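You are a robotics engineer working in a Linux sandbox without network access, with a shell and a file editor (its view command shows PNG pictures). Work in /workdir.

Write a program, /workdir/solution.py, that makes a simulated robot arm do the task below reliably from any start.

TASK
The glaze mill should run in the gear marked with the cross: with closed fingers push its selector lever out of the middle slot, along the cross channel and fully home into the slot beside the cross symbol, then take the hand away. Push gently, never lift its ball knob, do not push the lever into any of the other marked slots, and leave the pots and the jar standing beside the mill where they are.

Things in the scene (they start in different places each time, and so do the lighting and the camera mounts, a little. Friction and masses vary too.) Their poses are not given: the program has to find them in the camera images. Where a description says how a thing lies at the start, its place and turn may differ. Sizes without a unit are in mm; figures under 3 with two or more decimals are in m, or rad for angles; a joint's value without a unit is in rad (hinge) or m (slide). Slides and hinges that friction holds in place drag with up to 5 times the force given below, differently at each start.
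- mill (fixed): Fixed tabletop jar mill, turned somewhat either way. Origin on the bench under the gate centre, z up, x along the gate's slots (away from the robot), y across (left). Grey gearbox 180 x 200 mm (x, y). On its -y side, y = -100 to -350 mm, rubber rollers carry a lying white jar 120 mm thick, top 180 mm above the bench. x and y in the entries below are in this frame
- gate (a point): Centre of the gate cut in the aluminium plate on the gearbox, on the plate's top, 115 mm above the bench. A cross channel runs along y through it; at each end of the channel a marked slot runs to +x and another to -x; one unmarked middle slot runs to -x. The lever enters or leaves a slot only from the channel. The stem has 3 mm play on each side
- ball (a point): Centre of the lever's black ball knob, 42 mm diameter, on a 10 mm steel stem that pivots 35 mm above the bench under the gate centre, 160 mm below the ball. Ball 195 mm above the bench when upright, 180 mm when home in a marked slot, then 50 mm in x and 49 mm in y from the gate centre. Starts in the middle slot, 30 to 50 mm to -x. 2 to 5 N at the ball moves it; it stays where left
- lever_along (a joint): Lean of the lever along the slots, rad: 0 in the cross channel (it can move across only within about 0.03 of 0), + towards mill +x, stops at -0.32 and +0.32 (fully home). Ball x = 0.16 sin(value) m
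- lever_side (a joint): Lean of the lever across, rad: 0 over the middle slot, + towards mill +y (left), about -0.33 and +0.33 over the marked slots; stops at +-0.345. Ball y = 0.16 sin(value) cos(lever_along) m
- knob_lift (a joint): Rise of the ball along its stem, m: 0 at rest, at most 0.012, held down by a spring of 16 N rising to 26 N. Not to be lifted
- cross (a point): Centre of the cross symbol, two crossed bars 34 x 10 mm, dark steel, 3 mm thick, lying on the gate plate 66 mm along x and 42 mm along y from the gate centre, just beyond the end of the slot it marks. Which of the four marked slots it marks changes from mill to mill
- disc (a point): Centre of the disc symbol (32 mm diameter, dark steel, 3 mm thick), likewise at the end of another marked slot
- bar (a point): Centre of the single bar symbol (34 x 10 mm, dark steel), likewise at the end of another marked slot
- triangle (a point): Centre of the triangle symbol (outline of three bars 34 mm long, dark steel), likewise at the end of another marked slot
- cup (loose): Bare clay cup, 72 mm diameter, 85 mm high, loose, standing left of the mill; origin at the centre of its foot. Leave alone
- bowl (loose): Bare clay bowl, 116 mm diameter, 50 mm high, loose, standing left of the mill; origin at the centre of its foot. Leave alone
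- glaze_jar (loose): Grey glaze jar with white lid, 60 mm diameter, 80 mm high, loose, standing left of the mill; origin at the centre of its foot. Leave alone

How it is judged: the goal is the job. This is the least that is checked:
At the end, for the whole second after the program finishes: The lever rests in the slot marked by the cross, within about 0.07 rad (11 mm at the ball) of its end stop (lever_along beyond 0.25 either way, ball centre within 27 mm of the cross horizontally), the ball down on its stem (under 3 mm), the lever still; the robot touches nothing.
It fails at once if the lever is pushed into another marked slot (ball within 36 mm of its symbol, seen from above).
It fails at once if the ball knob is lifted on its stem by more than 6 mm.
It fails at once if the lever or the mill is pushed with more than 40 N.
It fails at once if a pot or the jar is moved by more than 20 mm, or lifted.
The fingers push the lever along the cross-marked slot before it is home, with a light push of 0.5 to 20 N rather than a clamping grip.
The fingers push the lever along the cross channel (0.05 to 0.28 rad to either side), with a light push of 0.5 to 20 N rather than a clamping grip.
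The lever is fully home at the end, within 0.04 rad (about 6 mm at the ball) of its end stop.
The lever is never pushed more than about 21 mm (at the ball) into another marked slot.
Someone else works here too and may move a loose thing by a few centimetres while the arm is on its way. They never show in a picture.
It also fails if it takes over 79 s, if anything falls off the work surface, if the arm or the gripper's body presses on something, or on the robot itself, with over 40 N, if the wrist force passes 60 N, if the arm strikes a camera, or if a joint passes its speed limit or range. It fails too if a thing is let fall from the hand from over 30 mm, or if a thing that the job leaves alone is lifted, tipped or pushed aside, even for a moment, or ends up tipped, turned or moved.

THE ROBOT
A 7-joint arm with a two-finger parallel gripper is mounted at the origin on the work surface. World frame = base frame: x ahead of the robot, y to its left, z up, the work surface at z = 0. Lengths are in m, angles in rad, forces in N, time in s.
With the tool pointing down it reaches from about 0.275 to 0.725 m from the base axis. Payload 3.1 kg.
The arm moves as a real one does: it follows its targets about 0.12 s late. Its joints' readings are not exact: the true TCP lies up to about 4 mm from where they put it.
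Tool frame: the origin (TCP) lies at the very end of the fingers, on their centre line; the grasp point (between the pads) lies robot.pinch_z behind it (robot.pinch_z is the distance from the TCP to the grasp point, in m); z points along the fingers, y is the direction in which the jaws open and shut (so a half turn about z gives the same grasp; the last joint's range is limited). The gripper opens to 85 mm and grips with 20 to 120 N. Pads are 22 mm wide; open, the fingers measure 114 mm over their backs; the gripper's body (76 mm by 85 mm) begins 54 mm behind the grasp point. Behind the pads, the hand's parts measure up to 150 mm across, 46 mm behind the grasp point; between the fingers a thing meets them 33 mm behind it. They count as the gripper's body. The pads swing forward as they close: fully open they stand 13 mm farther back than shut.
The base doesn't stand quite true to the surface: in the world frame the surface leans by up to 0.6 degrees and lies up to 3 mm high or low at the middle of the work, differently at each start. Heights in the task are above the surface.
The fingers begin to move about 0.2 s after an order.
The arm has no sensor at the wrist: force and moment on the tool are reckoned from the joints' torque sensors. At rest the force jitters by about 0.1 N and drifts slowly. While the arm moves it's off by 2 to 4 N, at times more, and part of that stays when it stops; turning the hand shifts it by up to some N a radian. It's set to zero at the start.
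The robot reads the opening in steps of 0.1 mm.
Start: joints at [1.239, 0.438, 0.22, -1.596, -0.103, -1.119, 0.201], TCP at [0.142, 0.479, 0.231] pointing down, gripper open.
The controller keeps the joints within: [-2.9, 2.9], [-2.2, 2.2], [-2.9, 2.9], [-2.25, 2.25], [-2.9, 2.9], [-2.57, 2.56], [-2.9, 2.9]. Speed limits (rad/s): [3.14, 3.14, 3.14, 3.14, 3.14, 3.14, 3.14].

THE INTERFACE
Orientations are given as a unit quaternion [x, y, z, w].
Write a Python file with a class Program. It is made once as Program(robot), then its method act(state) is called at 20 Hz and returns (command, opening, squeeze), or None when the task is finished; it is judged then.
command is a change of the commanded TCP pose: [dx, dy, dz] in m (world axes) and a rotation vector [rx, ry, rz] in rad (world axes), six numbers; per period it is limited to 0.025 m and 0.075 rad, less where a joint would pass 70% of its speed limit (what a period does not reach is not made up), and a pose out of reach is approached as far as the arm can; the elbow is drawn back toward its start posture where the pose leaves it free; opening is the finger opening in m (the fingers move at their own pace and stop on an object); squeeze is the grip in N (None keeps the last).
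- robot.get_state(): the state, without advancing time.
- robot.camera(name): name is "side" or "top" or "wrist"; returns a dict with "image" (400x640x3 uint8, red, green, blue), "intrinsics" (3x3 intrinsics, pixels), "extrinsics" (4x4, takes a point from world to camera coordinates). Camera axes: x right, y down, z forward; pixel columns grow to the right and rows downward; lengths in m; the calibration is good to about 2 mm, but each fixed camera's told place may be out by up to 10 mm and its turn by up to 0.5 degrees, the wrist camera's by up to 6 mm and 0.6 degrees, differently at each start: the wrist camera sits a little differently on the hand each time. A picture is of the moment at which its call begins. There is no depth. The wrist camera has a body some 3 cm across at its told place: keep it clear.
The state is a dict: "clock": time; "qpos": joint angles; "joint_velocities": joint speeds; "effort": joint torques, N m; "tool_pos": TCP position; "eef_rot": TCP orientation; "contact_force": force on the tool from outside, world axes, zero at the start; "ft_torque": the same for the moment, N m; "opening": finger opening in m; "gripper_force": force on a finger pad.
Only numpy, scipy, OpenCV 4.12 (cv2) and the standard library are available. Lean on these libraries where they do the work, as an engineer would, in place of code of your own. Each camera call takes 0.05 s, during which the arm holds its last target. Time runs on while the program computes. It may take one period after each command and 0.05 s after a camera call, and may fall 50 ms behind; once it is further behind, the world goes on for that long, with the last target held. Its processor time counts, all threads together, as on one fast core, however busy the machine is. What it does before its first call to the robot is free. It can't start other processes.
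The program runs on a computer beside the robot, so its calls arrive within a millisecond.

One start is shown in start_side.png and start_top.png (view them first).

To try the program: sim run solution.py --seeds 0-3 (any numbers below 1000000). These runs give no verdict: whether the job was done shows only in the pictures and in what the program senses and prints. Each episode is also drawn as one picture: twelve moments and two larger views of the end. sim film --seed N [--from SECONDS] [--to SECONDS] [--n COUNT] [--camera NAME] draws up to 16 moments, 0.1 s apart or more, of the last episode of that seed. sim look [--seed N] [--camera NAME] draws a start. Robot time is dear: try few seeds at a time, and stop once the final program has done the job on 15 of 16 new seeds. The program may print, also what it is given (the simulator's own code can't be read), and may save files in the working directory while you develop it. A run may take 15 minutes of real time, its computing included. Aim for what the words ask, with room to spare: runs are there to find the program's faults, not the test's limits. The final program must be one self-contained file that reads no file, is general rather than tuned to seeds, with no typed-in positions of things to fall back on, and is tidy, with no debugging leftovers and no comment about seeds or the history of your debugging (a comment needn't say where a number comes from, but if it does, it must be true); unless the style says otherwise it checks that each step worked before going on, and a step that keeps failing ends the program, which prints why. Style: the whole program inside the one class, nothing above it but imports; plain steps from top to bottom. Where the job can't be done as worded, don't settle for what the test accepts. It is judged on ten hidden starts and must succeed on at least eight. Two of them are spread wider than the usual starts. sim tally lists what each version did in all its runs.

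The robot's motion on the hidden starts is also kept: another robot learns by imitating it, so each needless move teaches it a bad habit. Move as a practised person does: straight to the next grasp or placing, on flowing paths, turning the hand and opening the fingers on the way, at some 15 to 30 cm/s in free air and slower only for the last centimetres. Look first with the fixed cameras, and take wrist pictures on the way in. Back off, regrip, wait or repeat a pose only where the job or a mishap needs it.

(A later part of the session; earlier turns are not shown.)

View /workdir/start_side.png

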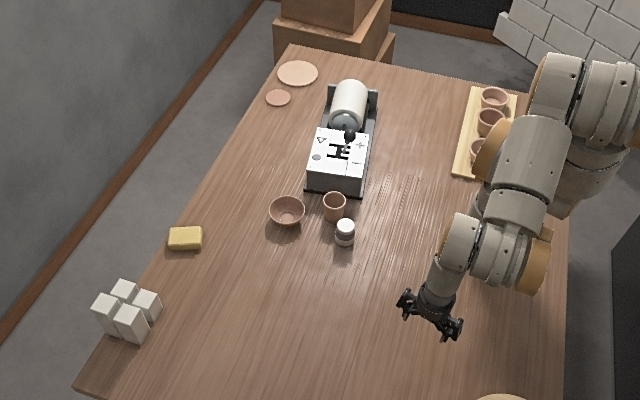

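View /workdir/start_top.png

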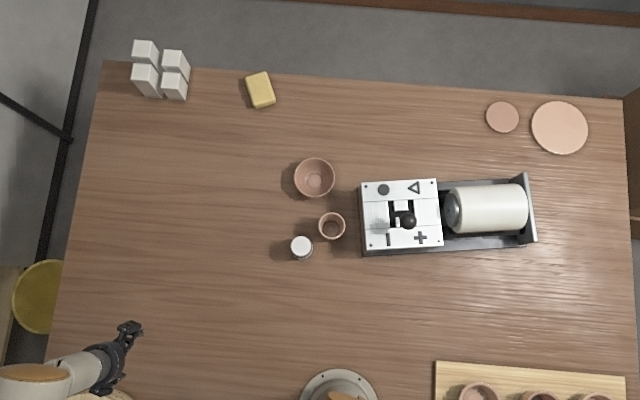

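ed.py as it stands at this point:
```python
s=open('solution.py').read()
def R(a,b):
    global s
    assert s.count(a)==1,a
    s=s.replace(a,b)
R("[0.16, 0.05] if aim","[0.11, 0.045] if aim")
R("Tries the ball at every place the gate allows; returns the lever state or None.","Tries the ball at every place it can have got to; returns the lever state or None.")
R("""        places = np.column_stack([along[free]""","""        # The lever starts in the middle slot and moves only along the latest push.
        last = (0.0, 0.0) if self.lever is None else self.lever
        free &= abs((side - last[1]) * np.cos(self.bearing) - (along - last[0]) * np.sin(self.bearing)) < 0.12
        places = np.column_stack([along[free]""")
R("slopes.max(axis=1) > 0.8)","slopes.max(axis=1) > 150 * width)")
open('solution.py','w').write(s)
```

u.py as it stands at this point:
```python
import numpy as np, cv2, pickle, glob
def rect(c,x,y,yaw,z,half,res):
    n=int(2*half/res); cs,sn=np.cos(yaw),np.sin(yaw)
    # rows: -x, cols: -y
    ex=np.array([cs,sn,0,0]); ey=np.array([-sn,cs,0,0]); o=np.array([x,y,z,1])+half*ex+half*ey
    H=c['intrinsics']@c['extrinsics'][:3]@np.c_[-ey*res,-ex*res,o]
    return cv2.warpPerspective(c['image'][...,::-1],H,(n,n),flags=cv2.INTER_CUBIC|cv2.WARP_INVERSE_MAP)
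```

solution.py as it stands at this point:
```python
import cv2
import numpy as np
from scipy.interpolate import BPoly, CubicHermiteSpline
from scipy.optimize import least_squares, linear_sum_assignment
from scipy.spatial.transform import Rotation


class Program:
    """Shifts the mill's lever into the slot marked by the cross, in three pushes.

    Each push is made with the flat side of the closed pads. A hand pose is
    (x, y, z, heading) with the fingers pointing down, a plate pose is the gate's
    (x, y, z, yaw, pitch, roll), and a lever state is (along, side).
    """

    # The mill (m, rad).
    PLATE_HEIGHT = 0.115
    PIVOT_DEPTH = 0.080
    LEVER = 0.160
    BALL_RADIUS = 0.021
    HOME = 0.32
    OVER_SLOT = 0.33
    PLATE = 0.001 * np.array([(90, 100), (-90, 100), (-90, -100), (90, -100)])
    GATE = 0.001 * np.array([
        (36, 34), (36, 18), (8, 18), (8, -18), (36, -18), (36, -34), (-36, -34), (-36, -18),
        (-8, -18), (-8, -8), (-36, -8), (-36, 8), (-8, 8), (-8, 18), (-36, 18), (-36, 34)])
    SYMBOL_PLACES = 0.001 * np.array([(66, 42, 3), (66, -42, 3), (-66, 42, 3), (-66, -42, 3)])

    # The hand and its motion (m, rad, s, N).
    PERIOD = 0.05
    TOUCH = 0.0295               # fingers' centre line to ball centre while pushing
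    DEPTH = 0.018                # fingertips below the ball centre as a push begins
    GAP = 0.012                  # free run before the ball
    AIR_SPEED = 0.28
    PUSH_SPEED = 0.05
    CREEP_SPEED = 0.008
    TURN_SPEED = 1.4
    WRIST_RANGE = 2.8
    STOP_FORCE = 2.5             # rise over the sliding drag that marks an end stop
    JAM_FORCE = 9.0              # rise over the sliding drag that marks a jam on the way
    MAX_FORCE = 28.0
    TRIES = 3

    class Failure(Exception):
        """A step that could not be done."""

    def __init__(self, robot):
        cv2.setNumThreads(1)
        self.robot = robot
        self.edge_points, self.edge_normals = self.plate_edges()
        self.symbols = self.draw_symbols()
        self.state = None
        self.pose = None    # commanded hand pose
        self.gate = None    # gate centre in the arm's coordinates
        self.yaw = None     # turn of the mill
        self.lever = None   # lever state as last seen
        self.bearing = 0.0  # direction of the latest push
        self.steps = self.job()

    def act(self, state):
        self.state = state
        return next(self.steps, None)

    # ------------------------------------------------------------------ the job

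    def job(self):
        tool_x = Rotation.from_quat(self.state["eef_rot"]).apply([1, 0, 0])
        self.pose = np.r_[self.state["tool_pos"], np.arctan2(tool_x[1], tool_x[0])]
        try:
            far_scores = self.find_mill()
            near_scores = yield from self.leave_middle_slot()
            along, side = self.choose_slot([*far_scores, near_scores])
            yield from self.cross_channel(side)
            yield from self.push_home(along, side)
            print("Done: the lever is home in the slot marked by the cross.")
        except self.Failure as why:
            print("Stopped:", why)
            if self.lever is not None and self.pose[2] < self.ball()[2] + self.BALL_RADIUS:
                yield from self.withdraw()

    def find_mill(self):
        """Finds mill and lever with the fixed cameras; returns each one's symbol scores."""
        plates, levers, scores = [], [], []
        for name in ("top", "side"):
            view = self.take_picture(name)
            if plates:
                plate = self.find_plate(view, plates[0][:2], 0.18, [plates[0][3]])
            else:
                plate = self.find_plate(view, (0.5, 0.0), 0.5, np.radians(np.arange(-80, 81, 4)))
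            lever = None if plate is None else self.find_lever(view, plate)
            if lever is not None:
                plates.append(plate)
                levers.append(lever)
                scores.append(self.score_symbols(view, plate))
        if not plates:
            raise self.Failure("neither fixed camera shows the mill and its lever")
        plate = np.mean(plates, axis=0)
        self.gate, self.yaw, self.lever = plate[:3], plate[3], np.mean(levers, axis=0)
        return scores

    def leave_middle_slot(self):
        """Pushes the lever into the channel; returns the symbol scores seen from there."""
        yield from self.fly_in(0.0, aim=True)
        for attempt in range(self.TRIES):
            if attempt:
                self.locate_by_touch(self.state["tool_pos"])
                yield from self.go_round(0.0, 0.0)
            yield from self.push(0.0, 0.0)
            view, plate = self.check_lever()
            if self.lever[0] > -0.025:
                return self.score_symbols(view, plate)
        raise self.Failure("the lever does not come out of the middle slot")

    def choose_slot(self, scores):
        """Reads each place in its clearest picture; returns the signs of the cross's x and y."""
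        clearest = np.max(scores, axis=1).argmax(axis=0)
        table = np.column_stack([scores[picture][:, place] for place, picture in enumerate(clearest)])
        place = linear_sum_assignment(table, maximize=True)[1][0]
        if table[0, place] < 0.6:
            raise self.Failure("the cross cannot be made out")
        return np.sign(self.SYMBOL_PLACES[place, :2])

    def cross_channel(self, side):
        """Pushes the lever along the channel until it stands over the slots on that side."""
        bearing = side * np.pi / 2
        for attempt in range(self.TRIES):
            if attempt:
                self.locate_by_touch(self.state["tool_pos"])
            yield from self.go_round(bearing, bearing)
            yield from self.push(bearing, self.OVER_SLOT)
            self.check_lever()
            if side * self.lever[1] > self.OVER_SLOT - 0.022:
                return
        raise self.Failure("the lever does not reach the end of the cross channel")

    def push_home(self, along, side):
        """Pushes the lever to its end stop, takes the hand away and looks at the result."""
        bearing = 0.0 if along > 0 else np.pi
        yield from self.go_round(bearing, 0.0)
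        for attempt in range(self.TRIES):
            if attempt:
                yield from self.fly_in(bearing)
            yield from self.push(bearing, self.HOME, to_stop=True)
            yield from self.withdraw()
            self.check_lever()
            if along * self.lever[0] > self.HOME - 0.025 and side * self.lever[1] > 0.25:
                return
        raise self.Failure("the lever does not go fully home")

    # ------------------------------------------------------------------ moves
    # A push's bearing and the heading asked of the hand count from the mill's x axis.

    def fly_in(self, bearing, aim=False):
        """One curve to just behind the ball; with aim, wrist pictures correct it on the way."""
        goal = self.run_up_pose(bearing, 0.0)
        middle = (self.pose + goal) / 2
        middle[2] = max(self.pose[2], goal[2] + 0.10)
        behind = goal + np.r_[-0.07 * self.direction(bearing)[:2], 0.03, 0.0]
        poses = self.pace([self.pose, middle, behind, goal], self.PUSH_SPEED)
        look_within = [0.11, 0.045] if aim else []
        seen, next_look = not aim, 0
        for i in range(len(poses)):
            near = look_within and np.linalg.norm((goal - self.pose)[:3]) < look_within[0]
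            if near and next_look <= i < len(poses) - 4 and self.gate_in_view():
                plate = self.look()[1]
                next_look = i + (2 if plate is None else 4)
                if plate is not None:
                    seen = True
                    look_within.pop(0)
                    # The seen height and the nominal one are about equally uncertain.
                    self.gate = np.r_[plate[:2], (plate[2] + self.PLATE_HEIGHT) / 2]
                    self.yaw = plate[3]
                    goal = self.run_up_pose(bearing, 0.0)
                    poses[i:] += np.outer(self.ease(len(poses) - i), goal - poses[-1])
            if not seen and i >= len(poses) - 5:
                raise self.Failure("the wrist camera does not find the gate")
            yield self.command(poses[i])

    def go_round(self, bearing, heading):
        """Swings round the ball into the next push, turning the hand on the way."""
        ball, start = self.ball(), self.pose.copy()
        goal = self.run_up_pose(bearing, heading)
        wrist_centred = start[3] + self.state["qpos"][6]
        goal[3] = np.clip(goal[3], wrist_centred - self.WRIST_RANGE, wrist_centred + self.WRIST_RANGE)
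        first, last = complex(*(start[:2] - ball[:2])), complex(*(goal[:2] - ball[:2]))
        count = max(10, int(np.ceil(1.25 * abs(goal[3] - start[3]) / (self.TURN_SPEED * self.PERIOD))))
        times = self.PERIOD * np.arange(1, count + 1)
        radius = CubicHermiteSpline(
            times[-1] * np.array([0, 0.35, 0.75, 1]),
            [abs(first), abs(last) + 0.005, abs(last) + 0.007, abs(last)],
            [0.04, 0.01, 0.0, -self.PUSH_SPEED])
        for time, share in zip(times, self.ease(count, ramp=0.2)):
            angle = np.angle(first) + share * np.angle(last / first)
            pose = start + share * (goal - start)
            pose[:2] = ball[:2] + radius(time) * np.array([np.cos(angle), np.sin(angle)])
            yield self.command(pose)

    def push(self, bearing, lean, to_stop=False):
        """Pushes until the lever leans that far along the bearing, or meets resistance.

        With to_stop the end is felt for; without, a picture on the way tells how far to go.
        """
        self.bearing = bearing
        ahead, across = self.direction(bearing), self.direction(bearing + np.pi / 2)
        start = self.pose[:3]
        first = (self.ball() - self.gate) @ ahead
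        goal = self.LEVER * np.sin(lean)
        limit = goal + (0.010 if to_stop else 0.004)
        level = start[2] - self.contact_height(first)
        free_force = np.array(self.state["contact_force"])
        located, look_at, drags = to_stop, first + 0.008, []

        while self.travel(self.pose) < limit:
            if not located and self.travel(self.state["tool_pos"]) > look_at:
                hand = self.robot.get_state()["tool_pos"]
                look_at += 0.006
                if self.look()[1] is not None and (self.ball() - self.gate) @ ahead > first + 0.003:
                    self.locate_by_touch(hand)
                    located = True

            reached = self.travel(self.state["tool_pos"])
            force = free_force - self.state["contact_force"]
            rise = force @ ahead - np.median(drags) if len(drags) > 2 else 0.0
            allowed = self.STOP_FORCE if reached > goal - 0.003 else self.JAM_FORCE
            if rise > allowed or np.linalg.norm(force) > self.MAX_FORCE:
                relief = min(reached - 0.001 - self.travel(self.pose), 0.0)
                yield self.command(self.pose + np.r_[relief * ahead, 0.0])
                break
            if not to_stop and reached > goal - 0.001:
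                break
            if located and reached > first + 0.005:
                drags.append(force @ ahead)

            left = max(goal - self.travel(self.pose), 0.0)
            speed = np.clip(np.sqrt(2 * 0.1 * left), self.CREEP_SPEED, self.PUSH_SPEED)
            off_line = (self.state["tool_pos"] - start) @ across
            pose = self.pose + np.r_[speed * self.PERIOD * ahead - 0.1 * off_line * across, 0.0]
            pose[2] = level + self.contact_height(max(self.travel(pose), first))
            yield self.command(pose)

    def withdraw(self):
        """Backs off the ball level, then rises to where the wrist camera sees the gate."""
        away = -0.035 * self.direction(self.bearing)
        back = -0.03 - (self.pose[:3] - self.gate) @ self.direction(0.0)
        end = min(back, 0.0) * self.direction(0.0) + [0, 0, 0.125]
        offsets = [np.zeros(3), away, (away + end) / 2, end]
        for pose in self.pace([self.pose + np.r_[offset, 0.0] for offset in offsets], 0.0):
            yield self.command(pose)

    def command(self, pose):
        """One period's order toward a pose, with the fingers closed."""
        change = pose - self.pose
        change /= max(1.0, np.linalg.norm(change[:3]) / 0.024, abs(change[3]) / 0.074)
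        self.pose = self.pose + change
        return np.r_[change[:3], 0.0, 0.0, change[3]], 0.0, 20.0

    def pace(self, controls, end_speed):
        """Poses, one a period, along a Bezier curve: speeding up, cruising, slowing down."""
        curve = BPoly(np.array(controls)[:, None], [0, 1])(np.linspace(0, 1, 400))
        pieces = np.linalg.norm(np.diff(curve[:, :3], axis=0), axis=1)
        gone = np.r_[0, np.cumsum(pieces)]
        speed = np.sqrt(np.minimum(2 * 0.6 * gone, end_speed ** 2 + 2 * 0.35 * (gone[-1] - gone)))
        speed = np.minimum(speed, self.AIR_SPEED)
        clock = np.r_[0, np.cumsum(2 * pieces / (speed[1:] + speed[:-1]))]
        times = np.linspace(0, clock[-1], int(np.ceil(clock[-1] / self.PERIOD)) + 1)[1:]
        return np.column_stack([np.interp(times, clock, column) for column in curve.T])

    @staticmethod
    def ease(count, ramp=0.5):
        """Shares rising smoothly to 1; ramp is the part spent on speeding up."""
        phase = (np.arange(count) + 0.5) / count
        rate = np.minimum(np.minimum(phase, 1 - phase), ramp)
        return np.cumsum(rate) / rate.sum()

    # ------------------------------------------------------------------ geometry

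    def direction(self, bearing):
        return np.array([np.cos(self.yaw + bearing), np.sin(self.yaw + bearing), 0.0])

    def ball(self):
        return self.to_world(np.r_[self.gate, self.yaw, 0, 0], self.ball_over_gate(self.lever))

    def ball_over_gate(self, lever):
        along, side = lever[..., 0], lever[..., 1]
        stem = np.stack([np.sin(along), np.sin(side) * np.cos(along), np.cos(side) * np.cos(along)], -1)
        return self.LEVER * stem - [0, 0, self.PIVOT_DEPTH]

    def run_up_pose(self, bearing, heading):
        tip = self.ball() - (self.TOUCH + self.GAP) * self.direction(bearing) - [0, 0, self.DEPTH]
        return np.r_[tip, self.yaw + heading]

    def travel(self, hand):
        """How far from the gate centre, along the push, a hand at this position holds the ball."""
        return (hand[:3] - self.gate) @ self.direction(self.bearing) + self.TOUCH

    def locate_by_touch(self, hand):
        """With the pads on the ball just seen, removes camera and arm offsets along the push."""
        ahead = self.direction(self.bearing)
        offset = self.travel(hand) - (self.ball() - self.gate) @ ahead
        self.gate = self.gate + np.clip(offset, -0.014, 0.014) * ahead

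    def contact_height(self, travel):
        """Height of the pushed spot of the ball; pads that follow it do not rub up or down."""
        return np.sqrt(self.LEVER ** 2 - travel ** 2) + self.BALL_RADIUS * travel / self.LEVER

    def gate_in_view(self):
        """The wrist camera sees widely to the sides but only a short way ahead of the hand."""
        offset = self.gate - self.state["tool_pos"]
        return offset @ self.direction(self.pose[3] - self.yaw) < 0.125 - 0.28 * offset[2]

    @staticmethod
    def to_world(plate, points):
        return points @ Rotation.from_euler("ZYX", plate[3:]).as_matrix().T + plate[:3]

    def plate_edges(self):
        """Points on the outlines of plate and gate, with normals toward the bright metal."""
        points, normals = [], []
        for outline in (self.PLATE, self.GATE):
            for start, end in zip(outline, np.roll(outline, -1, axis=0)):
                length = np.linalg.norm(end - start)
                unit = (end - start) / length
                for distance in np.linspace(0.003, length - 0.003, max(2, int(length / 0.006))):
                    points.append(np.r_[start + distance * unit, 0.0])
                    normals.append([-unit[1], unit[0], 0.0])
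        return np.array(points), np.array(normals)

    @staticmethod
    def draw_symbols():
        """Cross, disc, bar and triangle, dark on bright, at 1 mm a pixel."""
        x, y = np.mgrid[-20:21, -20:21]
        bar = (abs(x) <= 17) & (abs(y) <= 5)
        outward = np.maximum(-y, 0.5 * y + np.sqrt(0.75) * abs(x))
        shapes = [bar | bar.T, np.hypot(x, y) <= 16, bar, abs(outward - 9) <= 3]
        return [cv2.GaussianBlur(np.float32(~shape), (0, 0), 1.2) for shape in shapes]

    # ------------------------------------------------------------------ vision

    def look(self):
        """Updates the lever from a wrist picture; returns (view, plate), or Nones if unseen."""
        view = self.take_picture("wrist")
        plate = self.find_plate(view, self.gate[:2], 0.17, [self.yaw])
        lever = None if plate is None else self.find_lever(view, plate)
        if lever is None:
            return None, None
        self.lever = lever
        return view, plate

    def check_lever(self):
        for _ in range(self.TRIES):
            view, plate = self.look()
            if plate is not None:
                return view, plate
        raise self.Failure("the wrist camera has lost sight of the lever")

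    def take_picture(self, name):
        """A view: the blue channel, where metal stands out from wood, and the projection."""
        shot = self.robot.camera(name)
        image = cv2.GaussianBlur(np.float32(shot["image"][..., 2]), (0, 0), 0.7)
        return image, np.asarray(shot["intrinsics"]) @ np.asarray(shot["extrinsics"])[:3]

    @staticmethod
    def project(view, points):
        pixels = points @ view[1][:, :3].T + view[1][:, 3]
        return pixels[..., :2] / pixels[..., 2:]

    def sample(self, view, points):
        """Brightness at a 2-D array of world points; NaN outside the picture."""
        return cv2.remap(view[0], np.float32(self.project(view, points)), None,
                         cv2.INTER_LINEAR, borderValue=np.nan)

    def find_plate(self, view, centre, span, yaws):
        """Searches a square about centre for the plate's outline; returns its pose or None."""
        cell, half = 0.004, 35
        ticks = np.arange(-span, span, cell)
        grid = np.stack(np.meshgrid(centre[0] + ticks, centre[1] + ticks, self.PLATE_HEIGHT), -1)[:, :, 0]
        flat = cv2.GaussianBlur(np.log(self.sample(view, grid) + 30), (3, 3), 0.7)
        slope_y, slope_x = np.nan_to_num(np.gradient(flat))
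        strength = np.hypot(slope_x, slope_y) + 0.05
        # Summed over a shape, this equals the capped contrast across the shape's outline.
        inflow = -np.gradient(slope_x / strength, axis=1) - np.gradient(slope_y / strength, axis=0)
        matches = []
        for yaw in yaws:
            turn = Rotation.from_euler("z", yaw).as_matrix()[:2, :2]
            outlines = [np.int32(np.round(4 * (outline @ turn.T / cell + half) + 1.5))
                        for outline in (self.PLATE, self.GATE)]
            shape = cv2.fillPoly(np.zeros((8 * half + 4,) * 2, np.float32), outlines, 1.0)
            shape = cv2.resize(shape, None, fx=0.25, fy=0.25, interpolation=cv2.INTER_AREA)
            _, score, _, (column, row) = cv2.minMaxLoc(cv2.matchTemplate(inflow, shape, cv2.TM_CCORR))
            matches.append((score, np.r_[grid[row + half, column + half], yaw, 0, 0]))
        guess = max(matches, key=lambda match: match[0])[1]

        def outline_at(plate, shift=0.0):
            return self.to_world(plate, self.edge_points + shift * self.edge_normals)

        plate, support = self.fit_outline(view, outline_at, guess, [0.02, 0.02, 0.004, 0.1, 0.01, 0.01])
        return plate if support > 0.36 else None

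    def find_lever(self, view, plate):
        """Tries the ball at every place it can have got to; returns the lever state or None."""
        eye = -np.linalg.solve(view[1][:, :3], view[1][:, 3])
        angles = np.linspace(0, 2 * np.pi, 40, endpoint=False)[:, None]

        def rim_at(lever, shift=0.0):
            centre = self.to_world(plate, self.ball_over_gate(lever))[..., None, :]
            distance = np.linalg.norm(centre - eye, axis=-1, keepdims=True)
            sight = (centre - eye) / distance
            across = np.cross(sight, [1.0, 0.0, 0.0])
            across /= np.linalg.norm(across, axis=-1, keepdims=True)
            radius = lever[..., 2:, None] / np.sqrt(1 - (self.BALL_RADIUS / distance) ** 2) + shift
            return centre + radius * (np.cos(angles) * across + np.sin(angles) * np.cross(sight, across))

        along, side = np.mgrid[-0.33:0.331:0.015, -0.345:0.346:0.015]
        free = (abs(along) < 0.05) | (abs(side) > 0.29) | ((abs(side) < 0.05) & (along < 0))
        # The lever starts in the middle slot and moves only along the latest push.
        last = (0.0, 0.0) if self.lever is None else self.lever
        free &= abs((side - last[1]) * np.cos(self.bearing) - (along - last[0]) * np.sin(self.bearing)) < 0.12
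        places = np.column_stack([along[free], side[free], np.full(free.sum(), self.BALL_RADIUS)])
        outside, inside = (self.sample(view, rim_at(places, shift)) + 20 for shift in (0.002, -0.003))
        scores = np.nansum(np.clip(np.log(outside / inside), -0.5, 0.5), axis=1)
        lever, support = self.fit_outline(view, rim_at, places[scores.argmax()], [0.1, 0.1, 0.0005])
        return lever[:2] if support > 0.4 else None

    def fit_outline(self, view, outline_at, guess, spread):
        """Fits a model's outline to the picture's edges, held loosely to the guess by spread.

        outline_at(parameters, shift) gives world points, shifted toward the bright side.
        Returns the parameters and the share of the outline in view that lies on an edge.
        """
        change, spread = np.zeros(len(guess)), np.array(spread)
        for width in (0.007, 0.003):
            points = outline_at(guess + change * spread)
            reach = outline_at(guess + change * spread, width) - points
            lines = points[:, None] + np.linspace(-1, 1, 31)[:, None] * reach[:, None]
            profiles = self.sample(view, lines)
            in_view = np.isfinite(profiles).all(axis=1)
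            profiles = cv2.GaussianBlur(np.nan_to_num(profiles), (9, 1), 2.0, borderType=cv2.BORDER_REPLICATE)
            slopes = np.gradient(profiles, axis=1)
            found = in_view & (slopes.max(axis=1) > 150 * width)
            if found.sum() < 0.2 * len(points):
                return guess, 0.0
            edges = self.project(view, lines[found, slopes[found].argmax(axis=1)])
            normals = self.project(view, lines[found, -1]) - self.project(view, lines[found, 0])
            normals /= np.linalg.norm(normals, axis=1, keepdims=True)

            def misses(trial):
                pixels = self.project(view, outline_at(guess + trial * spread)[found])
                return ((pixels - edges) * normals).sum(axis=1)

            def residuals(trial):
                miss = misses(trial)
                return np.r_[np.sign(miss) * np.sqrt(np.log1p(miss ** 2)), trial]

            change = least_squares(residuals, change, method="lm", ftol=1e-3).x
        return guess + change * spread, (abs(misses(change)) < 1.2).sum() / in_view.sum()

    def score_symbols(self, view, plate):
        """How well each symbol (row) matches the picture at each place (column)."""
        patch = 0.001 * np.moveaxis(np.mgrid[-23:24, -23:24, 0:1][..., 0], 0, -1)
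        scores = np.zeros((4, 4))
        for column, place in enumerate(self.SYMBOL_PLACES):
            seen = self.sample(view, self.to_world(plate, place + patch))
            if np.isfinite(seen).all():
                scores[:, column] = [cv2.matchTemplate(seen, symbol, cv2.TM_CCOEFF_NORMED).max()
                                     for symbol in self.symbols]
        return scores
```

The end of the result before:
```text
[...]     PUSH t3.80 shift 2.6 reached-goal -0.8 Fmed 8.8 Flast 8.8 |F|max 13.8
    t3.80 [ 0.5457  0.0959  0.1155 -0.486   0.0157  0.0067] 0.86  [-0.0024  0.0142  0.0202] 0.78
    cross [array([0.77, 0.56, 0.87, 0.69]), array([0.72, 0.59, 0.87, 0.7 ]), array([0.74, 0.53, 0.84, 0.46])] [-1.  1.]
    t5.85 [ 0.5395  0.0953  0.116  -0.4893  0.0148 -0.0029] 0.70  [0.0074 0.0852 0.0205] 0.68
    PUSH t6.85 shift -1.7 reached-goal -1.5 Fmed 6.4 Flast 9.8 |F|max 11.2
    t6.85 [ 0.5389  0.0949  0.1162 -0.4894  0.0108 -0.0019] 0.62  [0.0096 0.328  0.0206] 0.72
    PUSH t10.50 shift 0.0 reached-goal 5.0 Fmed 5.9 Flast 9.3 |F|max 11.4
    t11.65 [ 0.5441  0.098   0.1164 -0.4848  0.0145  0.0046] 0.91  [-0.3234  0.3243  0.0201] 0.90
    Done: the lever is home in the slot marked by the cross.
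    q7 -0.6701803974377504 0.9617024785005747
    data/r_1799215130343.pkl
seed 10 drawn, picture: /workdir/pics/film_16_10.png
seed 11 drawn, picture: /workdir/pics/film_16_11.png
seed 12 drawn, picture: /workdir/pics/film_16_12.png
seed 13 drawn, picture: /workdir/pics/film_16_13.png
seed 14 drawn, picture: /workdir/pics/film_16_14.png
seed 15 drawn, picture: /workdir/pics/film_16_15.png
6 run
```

```bash
cd /workdir; cat > ed.py <<'E'
s=open('solution.py').read()
def R(a,b):
    global s
    assert s.count(a)==1,a
    s=s.replace(a,b)
R("        level = start[2] - self.contact_height(first)\n","")
R("""            pose[2] = level + self.contact_height(max(self.travel(pose), first))
""","""            if self.travel(pose) > first:
                pose[2] += speed * self.PERIOD * self.contact_slope(self.travel(pose))
""")
R("to_stop, first + 0.008, []","to_stop, max(first + 0.010, goal - 0.028), []")
R('''    def contact_height(self, travel):
        """Height of the pushed spot of the ball; pads that follow it do not rub up or down."""
        return np.sqrt(self.LEVER ** 2 - travel ** 2) + self.BALL_RADIUS * travel / self.LEVER
''','''    def contact_slope(self, travel):
        """Slope of the path of the ball's pushed spot; pads that follow it do not rub."""
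        return (self.BALL_RADIUS - travel) / np.sqrt(self.LEVER ** 2 - travel ** 2)
''')
open('solution.py','w').write(s)
E
python3 ed.py; cat > ends.py <<'E'
from u import *
I=[pickle.load(open(n,'rb'))[1][-1][1][0] for n in sorted(glob.glob('data/r_*'))]
cv2.imwrite('m.png',np.uint8(np.vstack([np.hstack(I[i:i+3]) for i in range(0,len(I),3)])))
E
python3 ends.py
```

View /workdir/m.png

```bash
cd /workdir; python3 -c "
from u import *
p=pickle.load(open('data/r_1799215130343.pkl','rb'))[1]
cv2.imwrite('m2.png',np.uint8(np.hstack([p[i][1][0] for i in (-4,-2)])))"
```

View /workdir/m2.png

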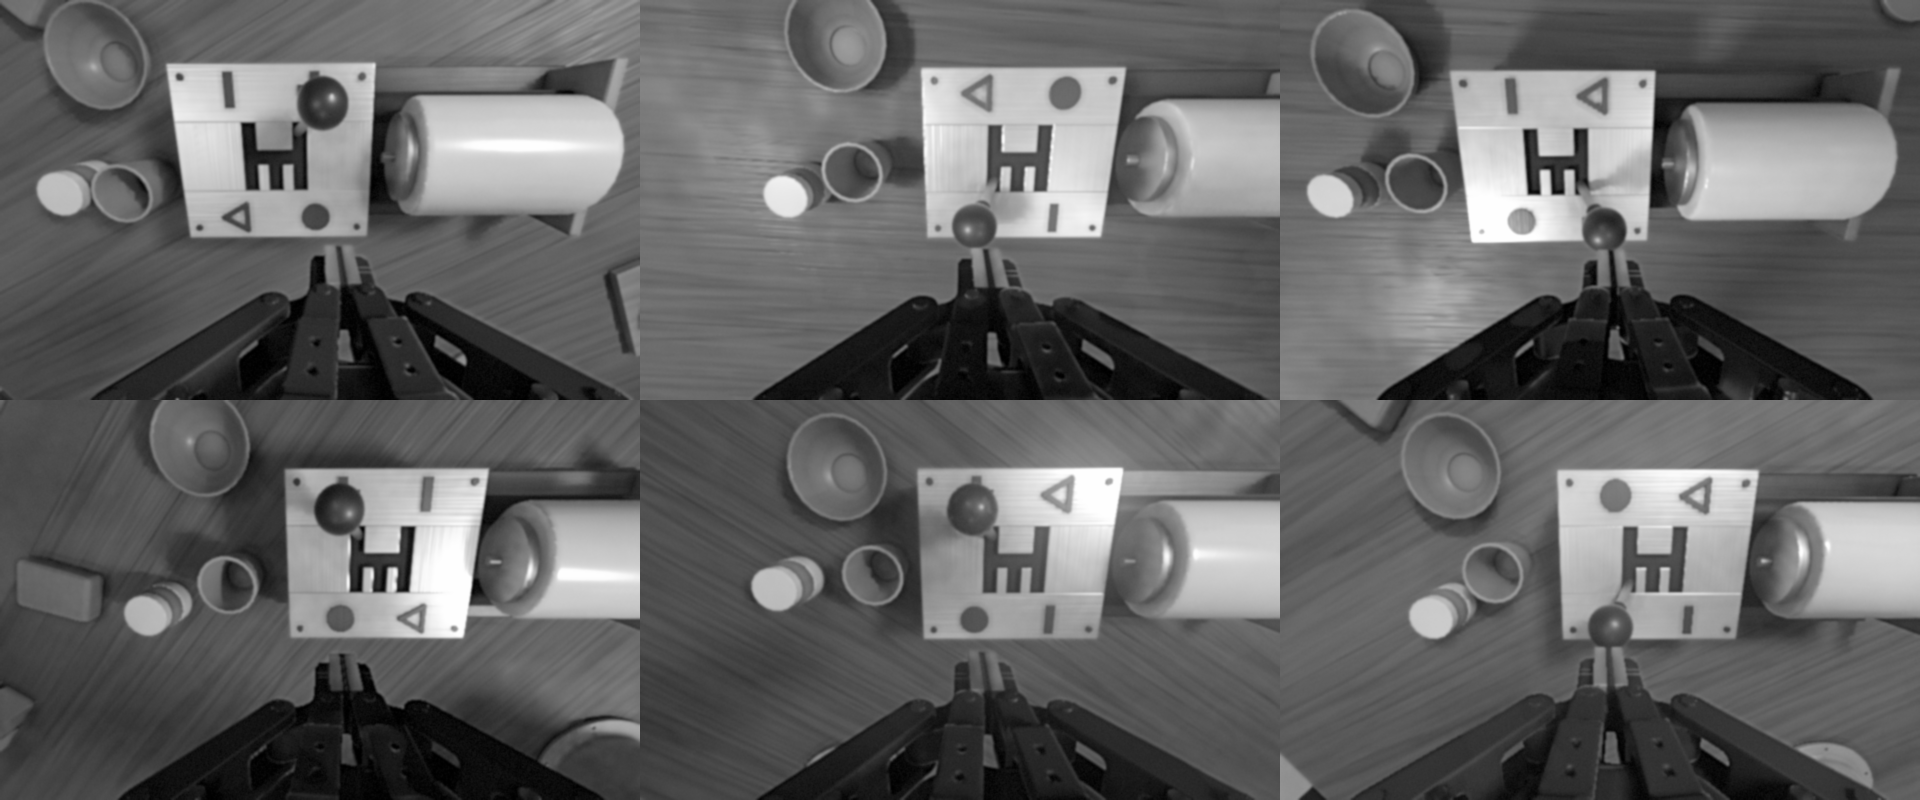

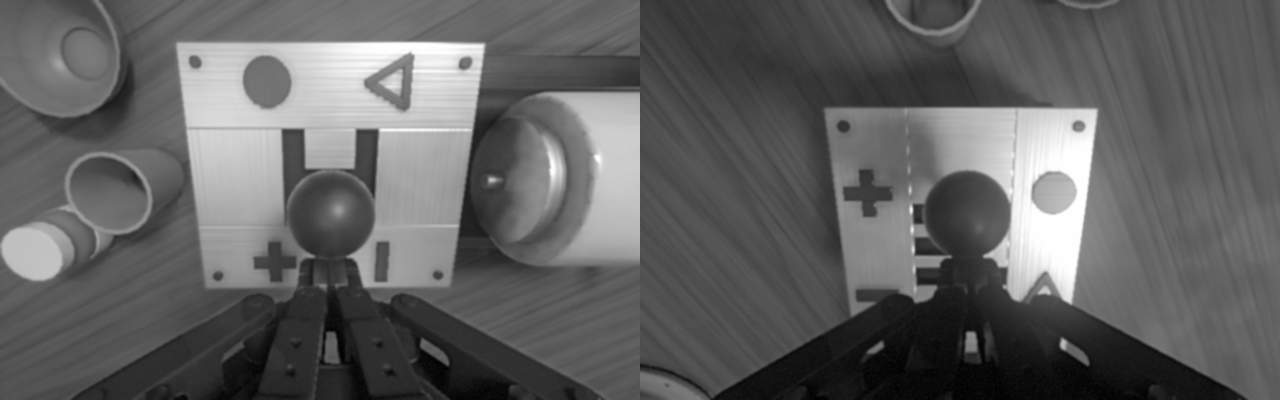

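```bash
cd /workdir; mv data/r_* old; cat solution.py tail.txt > flt.py; cat >> flt.py <<'E'
Dbg=Program
class Program(Dbg):
    n=0
    def push(s,b,l,to_stop=False):
        s.n+=1
        if s.n in (1,3,5): l-=0.14 if to_stop else 0.07
        yield from super().push(b,l,to_stop)
E
sim run flt.py --seeds 11,13 | grep -E "seed|peaks|PUSH|Done|Stop|Err|Trace"
```

```text
seed 11: ran (19.55 s)
  peaks (forces smoothed over 0.04 s; joint_speed as a share of its limit): {'wrist_N': 16.61, 'joint_speed': 0.43}
    PUSH t4.20 shift 4.6 reached-goal -0.6 Fmed 8.5 Flast 7.1 |F|max 16.9
    PUSH t5.75 shift 0.2 reached-goal -0.5 Fmed 8.0 Flast 7.8 |F|max 12.4
    PUSH t8.70 shift 8.1 reached-goal -0.1 Fmed 6.8 Flast 6.9 |F|max 8.6
    PUSH t9.85 shift 0.0 reached-goal -0.8 Fmed 1.8 Flast 6.9 |F|max 9.5
    PUSH t13.60 shift 0.0 reached-goal 7.6 Fmed 6.3 Flast 6.8 |F|max 9.1
    PUSH t17.05 shift 0.0 reached-goal 0.5 Fmed 6.0 Flast 9.5 |F|max 12.9
    Done: the lever is home in the slot marked by the cross.
seed 13: ran (19.5 s)
  peaks (forces smoothed over 0.04 s; joint_speed as a share of its limit): {'wrist_N': 9.79, 'joint_speed': 0.44}
    PUSH t3.60 shift 0.8 reached-goal -0.6 Fmed 6.6 Flast 6.4 |F|max 9.4
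    PUSH t4.90 shift -0.2 reached-goal 0.2 Fmed 6.2 Flast 7.4 |F|max 12.0
    PUSH t7.80 shift 4.8 reached-goal -0.2 Fmed 3.5 Flast 2.9 |F|max 5.9
    PUSH t9.00 shift -0.4 reached-goal -0.5 Fmed 2.8 Flast 4.7 |F|max 6.2
    PUSH t12.80 shift 0.0 reached-goal 9.2 Fmed 5.7 Flast 6.0 |F|max 9.3
    PUSH t17.00 shift 0.0 reached-goal 4.2 Fmed 6.7 Flast 10.8 |F|max 11.1
    Done: the lever is home in the slot marked by the cross.
seed 11 drawn, picture: /workdir/pics/film_18_11.png
seed 13 drawn, picture: /workdir/pics/film_18_13.png
```

```bash
cd /workdir; sim run solution.py --seeds 100-107
```

```text
seed 100: ran (12.5 s)
  peaks (forces smoothed over 0.04 s; joint_speed as a share of its limit): {'wrist_N': 6.66, 'joint_speed': 0.43}
  printed:
    Done: the lever is home in the slot marked by the cross.
seed 101: ran (13.25 s)
  peaks (forces smoothed over 0.04 s; joint_speed as a share of its limit): {'wrist_N': 15.59, 'joint_speed': 0.43}
  printed:
    Done: the lever is home in the slot marked by the cross.
seed 102: ran (13.0 s)
  peaks (forces smoothed over 0.04 s; joint_speed as a share of its limit): {'wrist_N': 11.99, 'joint_speed': 0.43}
  printed:
    Done: the lever is home in the slot marked by the cross.
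seed 103: ran (13.95 s)
  peaks (forces smoothed over 0.04 s; joint_speed as a share of its limit): {'wrist_N': 15.12, 'joint_speed': 0.43}
  printed:
    Done: the lever is home in the slot marked by the cross.
seed 104: ran (12.65 s)
  peaks (forces smoothed over 0.04 s; joint_speed as a share of its limit): {'wrist_N': 12.19, 'joint_speed': 0.43}
  printed:
    Done: the lever is home in the slot marked by the cross.
seed 105: ran (12.5 s)
  peaks (forces smoothed over 0.04 s; joint_speed as a share of its limit): {'wrist_N': 14.44, 'joint_speed': 0.43}
  printed:
    Done: the lever is home in the slot marked by the cross.
seed 106: ran (13.6 s)
  peaks (forces smoothed over 0.04 s; joint_speed as a share of its limit): {'wrist_N': 13.04, 'joint_speed': 0.42}
  printed:
    Done: the lever is home in the slot marked by the cross.
seed 107: ran (13.55 s)
  peaks (forces smoothed over 0.04 s; joint_speed as a share of its limit): {'wrist_N': 10.96, 'joint_speed': 0.43}
  printed:
    Done: the lever is home in the slot marked by the cross.
seed 100 drawn, picture: /workdir/pics/film_26_100.png
seed 101 drawn, picture: /workdir/pics/film_26_101.png
seed 102 drawn, picture: /workdir/pics/film_26_102.png
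seed 103 drawn, picture: /workdir/pics/film_26_103.png
seed 104 drawn, picture: /workdir/pics/film_26_104.png
seed 105 drawn, picture: /workdir/pics/film_26_105.png
seed 106 drawn, picture: /workdir/pics/film_26_106.png
seed 107 drawn, picture: /workdir/pics/film_26_107.png
8 run
```

```bash
cd /workdir; sim run solution.py --seeds 108-115 | grep -v drawn; python3 -c "
import cv2,glob,numpy as np
I=[cv2.resize(cv2.imread(glob.glob('pics/film_*_%d.png'%s)[0])[675:,:600],(480,300),interpolation=cv2.INTER_AREA) for s in range(100,116)]
cv2.imwrite('m.png',np.vstack([np.hstack(I[i:i+4]) for i in range(0,16,4)]))"; sim tally | tail -25; cat solution.py | sed -n 1,260p
```

View /workdir/m.png

```text
seed 108: ran (13.8 s)
  peaks (forces smoothed over 0.04 s; joint_speed as a share of its limit): {'wrist_N': 12.36, 'joint_speed': 0.43}
  printed:
    Done: the lever is home in the slot marked by the cross.
seed 109: ran (13.4 s)
  peaks (forces smoothed over 0.04 s; joint_speed as a share of its limit): {'wrist_N': 12.45, 'joint_speed': 0.44}
  printed:
    Done: the lever is home in the slot marked by the cross.
seed 110: ran (12.65 s)
  peaks (forces smoothed over 0.04 s; joint_speed as a share of its limit): {'wrist_N': 18.77, 'joint_speed': 0.42}
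  printed:
    Done: the lever is home in the slot marked by the cross.
seed 111: ran (14.4 s)
  peaks (forces smoothed over 0.04 s; joint_speed as a share of its limit): {'wrist_N': 13.69, 'joint_speed': 0.44}
  printed:
    Done: the lever is home in the slot marked by the cross.
seed 112: ran (13.85 s)
  peaks (forces smoothed over 0.04 s; joint_speed as a share of its limit): {'wrist_N': 16.3, 'joint_speed': 0.43}
  printed:
    Done: the lever is home in the slot marked by the cross.
seed 113: ran (13.45 s)
  peaks (forces smoothed over 0.04 s; joint_speed as a share of its limit): {'wrist_N': 15.08, 'joint_speed': 0.43}
  printed:
    Done: the lever is home in the slot marked by the cross.
seed 114: ran (14.1 s)
  peaks (forces smoothed over 0.04 s; joint_speed as a share of its limit): {'wrist_N': 15.11, 'joint_speed': 0.44}
  printed:
    Done: the lever is home in the slot marked by the cross.
seed 115: ran (14.2 s)
  peaks (forces smoothed over 0.04 s; joint_speed as a share of its limit): {'wrist_N': 12.91, 'joint_speed': 0.44}
  printed:
    Done: the lever is home in the slot marked by the cross.
8 run
version 1, probe.py: 1 runs, on seeds 0; peak wrist force 0 N, highest fall 0 mm, largest shift of a thing to be left alone 0 mm
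version 2, probe.py: 1 runs, on seeds 0; peak wrist force 32 N, highest fall 0 mm, largest shift of a thing to be left alone 0 mm
version 3, dbg.py: 4 runs, on seeds 0,2,4-5; peak wrist force 40 N, highest fall 0 mm, largest shift of a thing to be left alone 0 mm
version 4, dbg.py: 4 runs, on seeds 1-2,4-5; peak wrist force 13 N, highest fall 0 mm, largest shift of a thing to be left alone 0 mm
version 5, dbg.py: 6 runs, on seeds 10-15; peak wrist force 17 N, highest fall 0 mm, largest shift of a thing to be left alone 0 mm
version 6, flt.py: 2 runs, on seeds 11,13; peak wrist force 17 N, highest fall 0 mm, largest shift of a thing to be left alone 0 mm
version 7, solution.py as it stands: 16 runs, on seeds 100-115; peak wrist force 19 N, highest fall 0 mm, largest shift of a thing to be left alone 0 mm
import cv2
import numpy as np
from scipy.interpolate import BPoly, CubicHermiteSpline
from scipy.optimize import least_squares, linear_sum_assignment
from scipy.spatial.transform import Rotation


class Program:
    """Shifts the mill's lever into the slot marked by the cross, in three pushes.

    Each push is made with the flat side of the closed pads. A hand pose is
    (x, y, z, heading) with the fingers pointing down, a plate pose is the gate's
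    (x, y, z, yaw, pitch, roll), and a lever state is (along, side).
    """

    # The mill (m, rad).
    PLATE_HEIGHT = 0.115
    PIVOT_DEPTH = 0.080
    LEVER = 0.160
    BALL_RADIUS = 0.021
    HOME = 0.32
    OVER_SLOT = 0.33
    PLATE = 0.001 * np.array([(90, 100), (-90, 100), (-90, -100), (90, -100)])
    GATE = 0.001 * np.array([
        (36, 34), (36, 18), (8, 18), (8, -18), (36, -18), (36, -34), (-36, -34), (-36, -18),
        (-8, -18), (-8, -8), (-36, -8), (-36, 8), (-8, 8), (-8, 18), (-36, 18), (-36, 34)])
    SYMBOL_PLACES = 0.001 * np.array([(66, 42, 3), (66, -42, 3), (-66, 42, 3), (-66, -42, 3)])

    # The hand and its motion (m, rad, s, N).
    PERIOD = 0.05
    TOUCH = 0.0295               # fingers' centre line to ball centre while pushing
    DEPTH = 0.018                # fingertips below the ball centre as a push begins
    GAP = 0.012                  # free run before the ball
    AIR_SPEED = 0.28
    PUSH_SPEED = 0.05
    CREEP_SPEED = 0.008
    TURN_SPEED = 1.4
    WRIST_RANGE = 2.8
    STOP_FORCE = 2.5             # rise over the sliding drag that marks an end stop
    JAM_FORCE = 9.0              # rise over the sliding drag that marks a jam on the way
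    MAX_FORCE = 28.0
    TRIES = 3

    class Failure(Exception):
        """A step that could not be done."""

    def __init__(self, robot):
        cv2.setNumThreads(1)
        self.robot = robot
        self.edge_points, self.edge_normals = self.plate_edges()
        self.symbols = self.draw_symbols()
        self.state = None
        self.pose = None    # commanded hand pose
        self.gate = None    # gate centre in the arm's coordinates
        self.yaw = None     # turn of the mill
        self.lever = None   # lever state as last seen
        self.bearing = 0.0  # direction of the latest push
        self.steps = self.job()

    def act(self, state):
        self.state = state
        return next(self.steps, None)

    # ------------------------------------------------------------------ the job

    def job(self):
        tool_x = Rotation.from_quat(self.state["eef_rot"]).apply([1, 0, 0])
        self.pose = np.r_[self.state["tool_pos"], np.arctan2(tool_x[1], tool_x[0])]
        try:
            far_scores = self.find_mill()
            near_scores = yield from self.leave_middle_slot()
            along, side = self.choose_slot([*far_scores, near_scores])
            yield from self.cross_channel(side)
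            yield from self.push_home(along, side)
            print("Done: the lever is home in the slot marked by the cross.")
        except self.Failure as why:
            print("Stopped:", why)
            if self.lever is not None and self.pose[2] < self.ball()[2] + self.BALL_RADIUS:
                yield from self.withdraw()

    def find_mill(self):
        """Finds mill and lever with the fixed cameras; returns each one's symbol scores."""
        plates, levers, scores = [], [], []
        for name in ("top", "side"):
            view = self.take_picture(name)
            if plates:
                plate = self.find_plate(view, plates[0][:2], 0.18, [plates[0][3]])
            else:
                plate = self.find_plate(view, (0.5, 0.0), 0.5, np.radians(np.arange(-80, 81, 4)))
            lever = None if plate is None else self.find_lever(view, plate)
            if lever is not None:
                plates.append(plate)
                levers.append(lever)
                scores.append(self.score_symbols(view, plate))
        if not plates:
            raise self.Failure("neither fixed camera shows the mill and its lever")
        plate = np.mean(plates, axis=0)
        self.gate, self.yaw, self.lever = plate[:3], plate[3], np.mean(levers, axis=0)
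        return scores

    def leave_middle_slot(self):
        """Pushes the lever into the channel; returns the symbol scores seen from there."""
        yield from self.fly_in(0.0, aim=True)
        for attempt in range(self.TRIES):
            if attempt:
                self.locate_by_touch(self.state["tool_pos"])
                yield from self.go_round(0.0, 0.0)
            yield from self.push(0.0, 0.0)
            view, plate = self.check_lever()
            if self.lever[0] > -0.025:
                return self.score_symbols(view, plate)
        raise self.Failure("the lever does not come out of the middle slot")

    def choose_slot(self, scores):
        """Reads each place in its clearest picture; returns the signs of the cross's x and y."""
        clearest = np.max(scores, axis=1).argmax(axis=0)
        table = np.column_stack([scores[picture][:, place] for place, picture in enumerate(clearest)])
        place = linear_sum_assignment(table, maximize=True)[1][0]
        if table[0, place] < 0.6:
            raise self.Failure("the cross cannot be made out")
        return np.sign(self.SYMBOL_PLACES[place, :2])

    def cross_channel(self, side):
        """Pushes the lever along the channel until it stands over the slots on that side."""
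        bearing = side * np.pi / 2
        for attempt in range(self.TRIES):
            if attempt:
                self.locate_by_touch(self.state["tool_pos"])
            yield from self.go_round(bearing, bearing)
            yield from self.push(bearing, self.OVER_SLOT)
            self.check_lever()
            if side * self.lever[1] > self.OVER_SLOT - 0.022:
                return
        raise self.Failure("the lever does not reach the end of the cross channel")

    def push_home(self, along, side):
        """Pushes the lever to its end stop, takes the hand away and looks at the result."""
        bearing = 0.0 if along > 0 else np.pi
        yield from self.go_round(bearing, 0.0)
        for attempt in range(self.TRIES):
            if attempt:
                yield from self.fly_in(bearing)
            yield from self.push(bearing, self.HOME, to_stop=True)
            yield from self.withdraw()
            self.check_lever()
            if along * self.lever[0] > self.HOME - 0.025 and side * self.lever[1] > 0.25:
                return
        raise self.Failure("the lever does not go fully home")

    # ------------------------------------------------------------------ moves
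    # A push's bearing and the heading asked of the hand count from the mill's x axis.

    def fly_in(self, bearing, aim=False):
        """One curve to just behind the ball; with aim, wrist pictures correct it on the way."""
        goal = self.run_up_pose(bearing, 0.0)
        middle = (self.pose + goal) / 2
        middle[2] = max(self.pose[2], goal[2] + 0.10)
        behind = goal + np.r_[-0.07 * self.direction(bearing)[:2], 0.03, 0.0]
        poses = self.pace([self.pose, middle, behind, goal], self.PUSH_SPEED)
        look_within = [0.11, 0.045] if aim else []
        seen, next_look = not aim, 0
        for i in range(len(poses)):
            near = look_within and np.linalg.norm((goal - self.pose)[:3]) < look_within[0]
            if near and next_look <= i < len(poses) - 4 and self.gate_in_view():
                plate = self.look()[1]
                next_look = i + (2 if plate is None else 4)
                if plate is not None:
                    seen = True
                    look_within.pop(0)
                    # The seen height and the nominal one are about equally uncertain.
                    self.gate = np.r_[plate[:2], (plate[2] + self.PLATE_HEIGHT) / 2]
                    self.yaw = plate[3]
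                    goal = self.run_up_pose(bearing, 0.0)
                    poses[i:] += np.outer(self.ease(len(poses) - i), goal - poses[-1])
            if not seen and i >= len(poses) - 5:
                raise self.Failure("the wrist camera does not find the gate")
            yield self.command(poses[i])

    def go_round(self, bearing, heading):
        """Swings round the ball into the next push, turning the hand on the way."""
        ball, start = self.ball(), self.pose.copy()
        goal = self.run_up_pose(bearing, heading)
        wrist_centred = start[3] + self.state["qpos"][6]
        goal[3] = np.clip(goal[3], wrist_centred - self.WRIST_RANGE, wrist_centred + self.WRIST_RANGE)
        first, last = complex(*(start[:2] - ball[:2])), complex(*(goal[:2] - ball[:2]))
        count = max(10, int(np.ceil(1.25 * abs(goal[3] - start[3]) / (self.TURN_SPEED * self.PERIOD))))
        times = self.PERIOD * np.arange(1, count + 1)
        radius = CubicHermiteSpline(
            times[-1] * np.array([0, 0.35, 0.75, 1]),
            [abs(first), abs(last) + 0.005, abs(last) + 0.007, abs(last)],
            [0.04, 0.01, 0.0, -self.PUSH_SPEED])
        for time, share in zip(times, self.ease(count, ramp=0.2)):
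            angle = np.angle(first) + share * np.angle(last / first)
            pose = start + share * (goal - start)
            pose[:2] = ball[:2] + radius(time) * np.array([np.cos(angle), np.sin(angle)])
            yield self.command(pose)

    def push(self, bearing, lean, to_stop=False):
        """Pushes until the lever leans that far along the bearing, or meets resistance.

        With to_stop the end is felt for; without, a picture on the way tells how far to go.
        """
        self.bearing = bearing
        ahead, across = self.direction(bearing), self.direction(bearing + np.pi / 2)
        start = self.pose[:3]
        first = (self.ball() - self.gate) @ ahead
        goal = self.LEVER * np.sin(lean)
        limit = goal + (0.010 if to_stop else 0.004)
        free_force = np.array(self.state["contact_force"])
        located, look_at, drags = to_stop, max(first + 0.010, goal - 0.028), []

        while self.travel(self.pose) < limit:
            if not located and self.travel(self.state["tool_pos"]) > look_at:
                hand = self.robot.get_state()["tool_pos"]
                look_at += 0.006
                if self.look()[1] is not None and (self.ball() - self.gate) @ ahead > first + 0.003:
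                    self.locate_by_touch(hand)
                    located = True

            reached = self.travel(self.state["tool_pos"])
            force = free_force - self.state["contact_force"]
            rise = force @ ahead - np.median(drags) if len(drags) > 2 else 0.0
            allowed = self.STOP_FORCE if reached > goal - 0.003 else self.JAM_FORCE
            if rise > allowed or np.linalg.norm(force) > self.MAX_FORCE:
                relief = min(reached - 0.001 - self.travel(self.pose), 0.0)
                yield self.command(self.pose + np.r_[relief * ahead, 0.0])
                break
            if not to_stop and reached > goal - 0.001:
                break
            if located and reached > first + 0.005:
                drags.append(force @ ahead)

            left = max(goal - self.travel(self.pose), 0.0)
            speed = np.clip(np.sqrt(2 * 0.1 * left), self.CREEP_SPEED, self.PUSH_SPEED)
            off_line = (self.state["tool_pos"] - start) @ across
            pose = self.pose + np.r_[speed * self.PERIOD * ahead - 0.1 * off_line * across, 0.0]
            if self.travel(pose) > first:
                pose[2] += speed * self.PERIOD * self.contact_slope(self.travel(pose))
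            yield self.command(pose)

    def withdraw(self):
        """Backs off the ball level, then rises to where the wrist camera sees the gate."""
        away = -0.035 * self.direction(self.bearing)
        back = -0.03 - (self.pose[:3] - self.gate) @ self.direction(0.0)
        end = min(back, 0.0) * self.direction(0.0) + [0, 0, 0.125]
        offsets = [np.zeros(3), away, (away + end) / 2, end]
        for pose in self.pace([self.pose + np.r_[offset, 0.0] for offset in offsets], 0.0):
            yield self.command(pose)

    def command(self, pose):
        """One period's order toward a pose, with the fingers closed."""
        change = pose - self.pose
        change /= max(1.0, np.linalg.norm(change[:3]) / 0.024, abs(change[3]) / 0.074)
        self.pose = self.pose + change
        return np.r_[change[:3], 0.0, 0.0, change[3]], 0.0, 20.0

    def pace(self, controls, end_speed):
        """Poses, one a period, along a Bezier curve: speeding up, cruising, slowing down."""
        curve = BPoly(np.array(controls)[:, None], [0, 1])(np.linspace(0, 1, 400))
        pieces = np.linalg.norm(np.diff(curve[:, :3], axis=0), axis=1)
```

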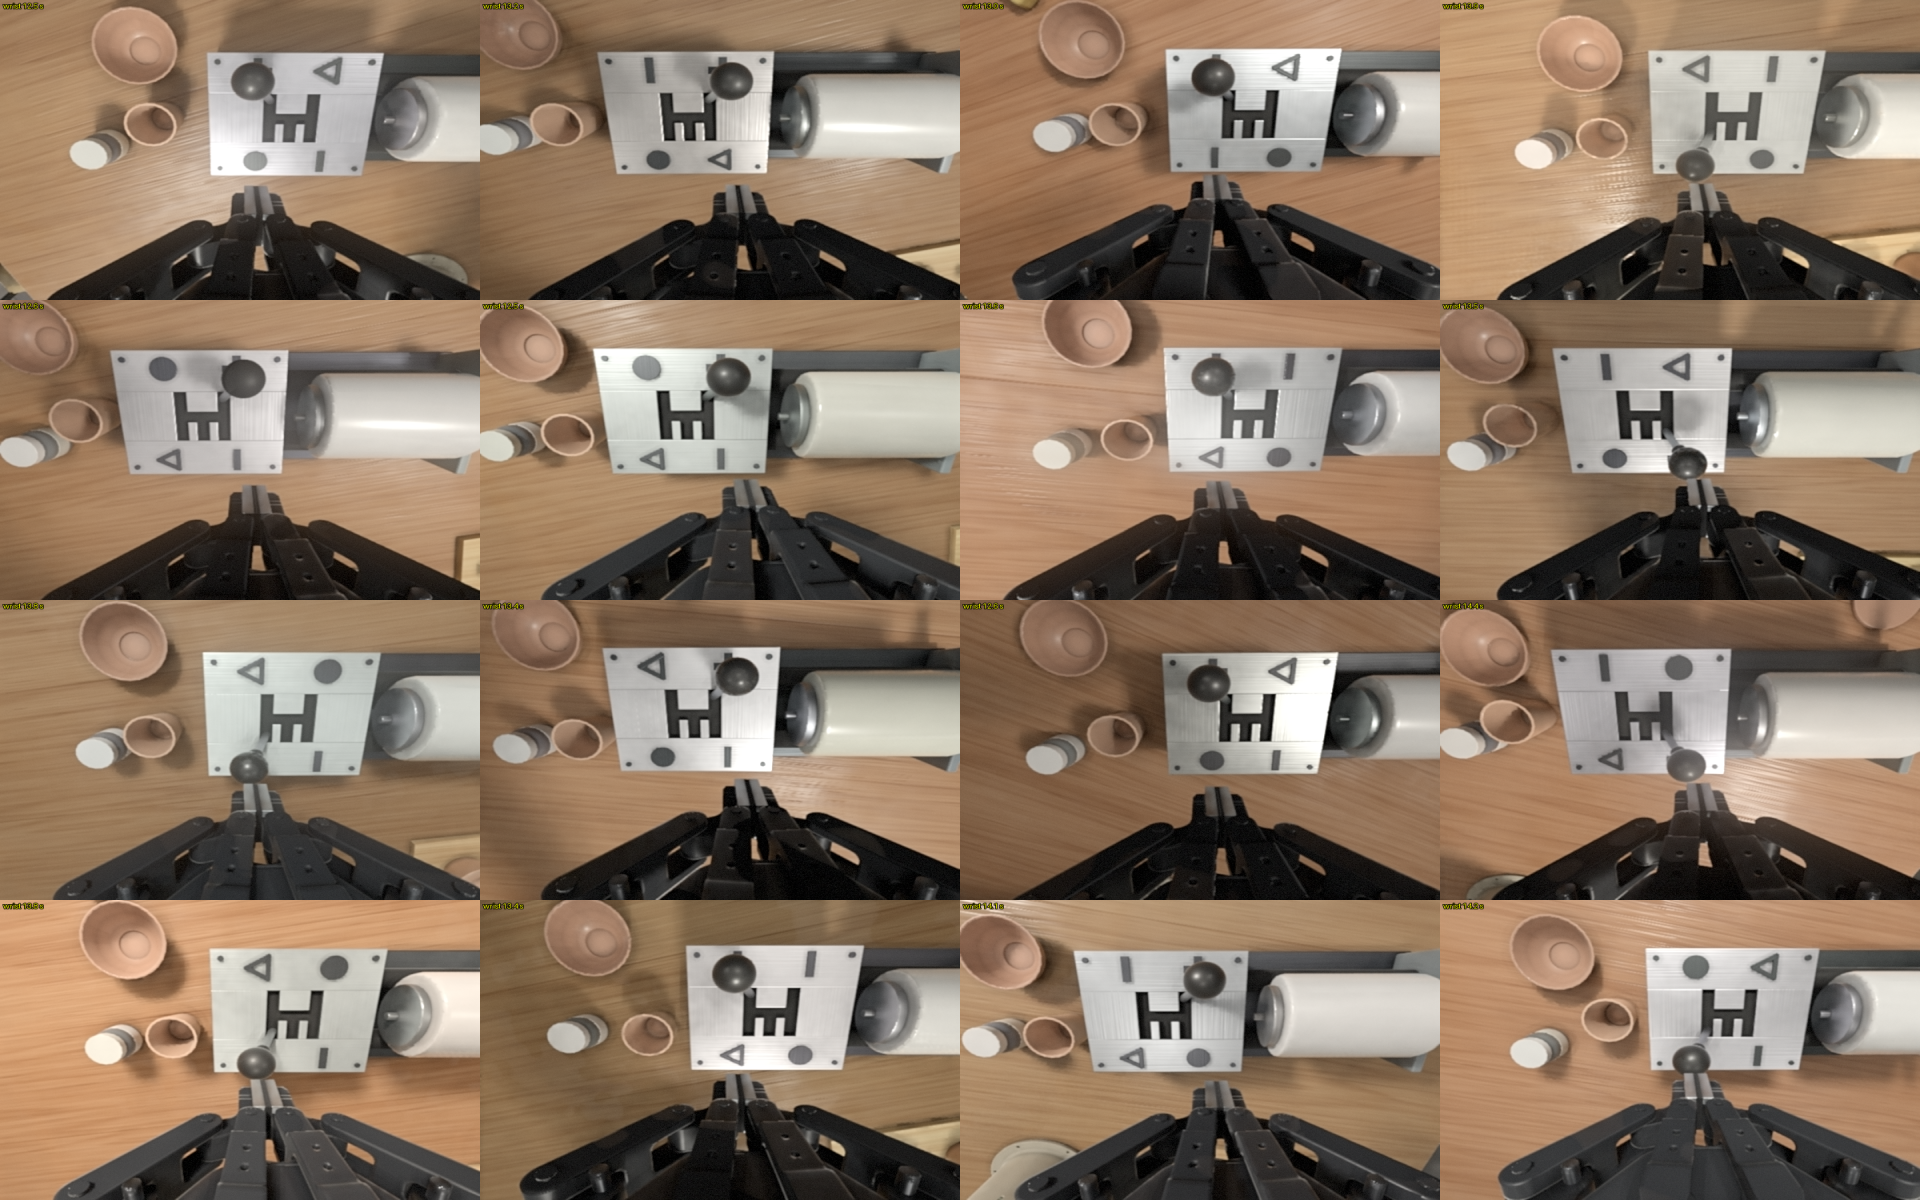

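```bash
cd /workdir; python3 -c "
from u import *
for n in sorted(glob.glob('old/r_17992*')+glob.glob('data/r_*')):
  F=np.array([l[0]['contact_force'] for l in pickle.load(open(n,'rb'))[0]]); print(n,'max upward on ball %.1f'%-F[:,2].min())"
mkdir -p dev; mv data old m.png m2.png tail.txt dev; for f in *.py; do [ $f != solution.py ] && mv $f dev; done; rm -rf __pycache__; ls
```

```text
data/r_1799217509431.pkl max upward on ball 5.6
data/r_1799217512858.pkl max upward on ball 2.2
old/r_1799214328980.pkl max upward on ball 5.4
old/r_1799214328996.pkl max upward on ball 6.3
old/r_1799214329451.pkl max upward on ball 7.6
old/r_1799214332329.pkl max upward on ball 7.6
old/r_1799215110327.pkl max upward on ball 8.0
old/r_1799215110406.pkl max upward on ball 7.1
old/r_1799215112837.pkl max upward on ball 5.9
old/r_1799215115117.pkl max upward on ball 1.3
old/r_1799215128539.pkl max upward on ball 13.4
old/r_1799215130343.pkl max upward on ball 3.1
dev
pics
solution.py
start_side.png
start_top.png
```

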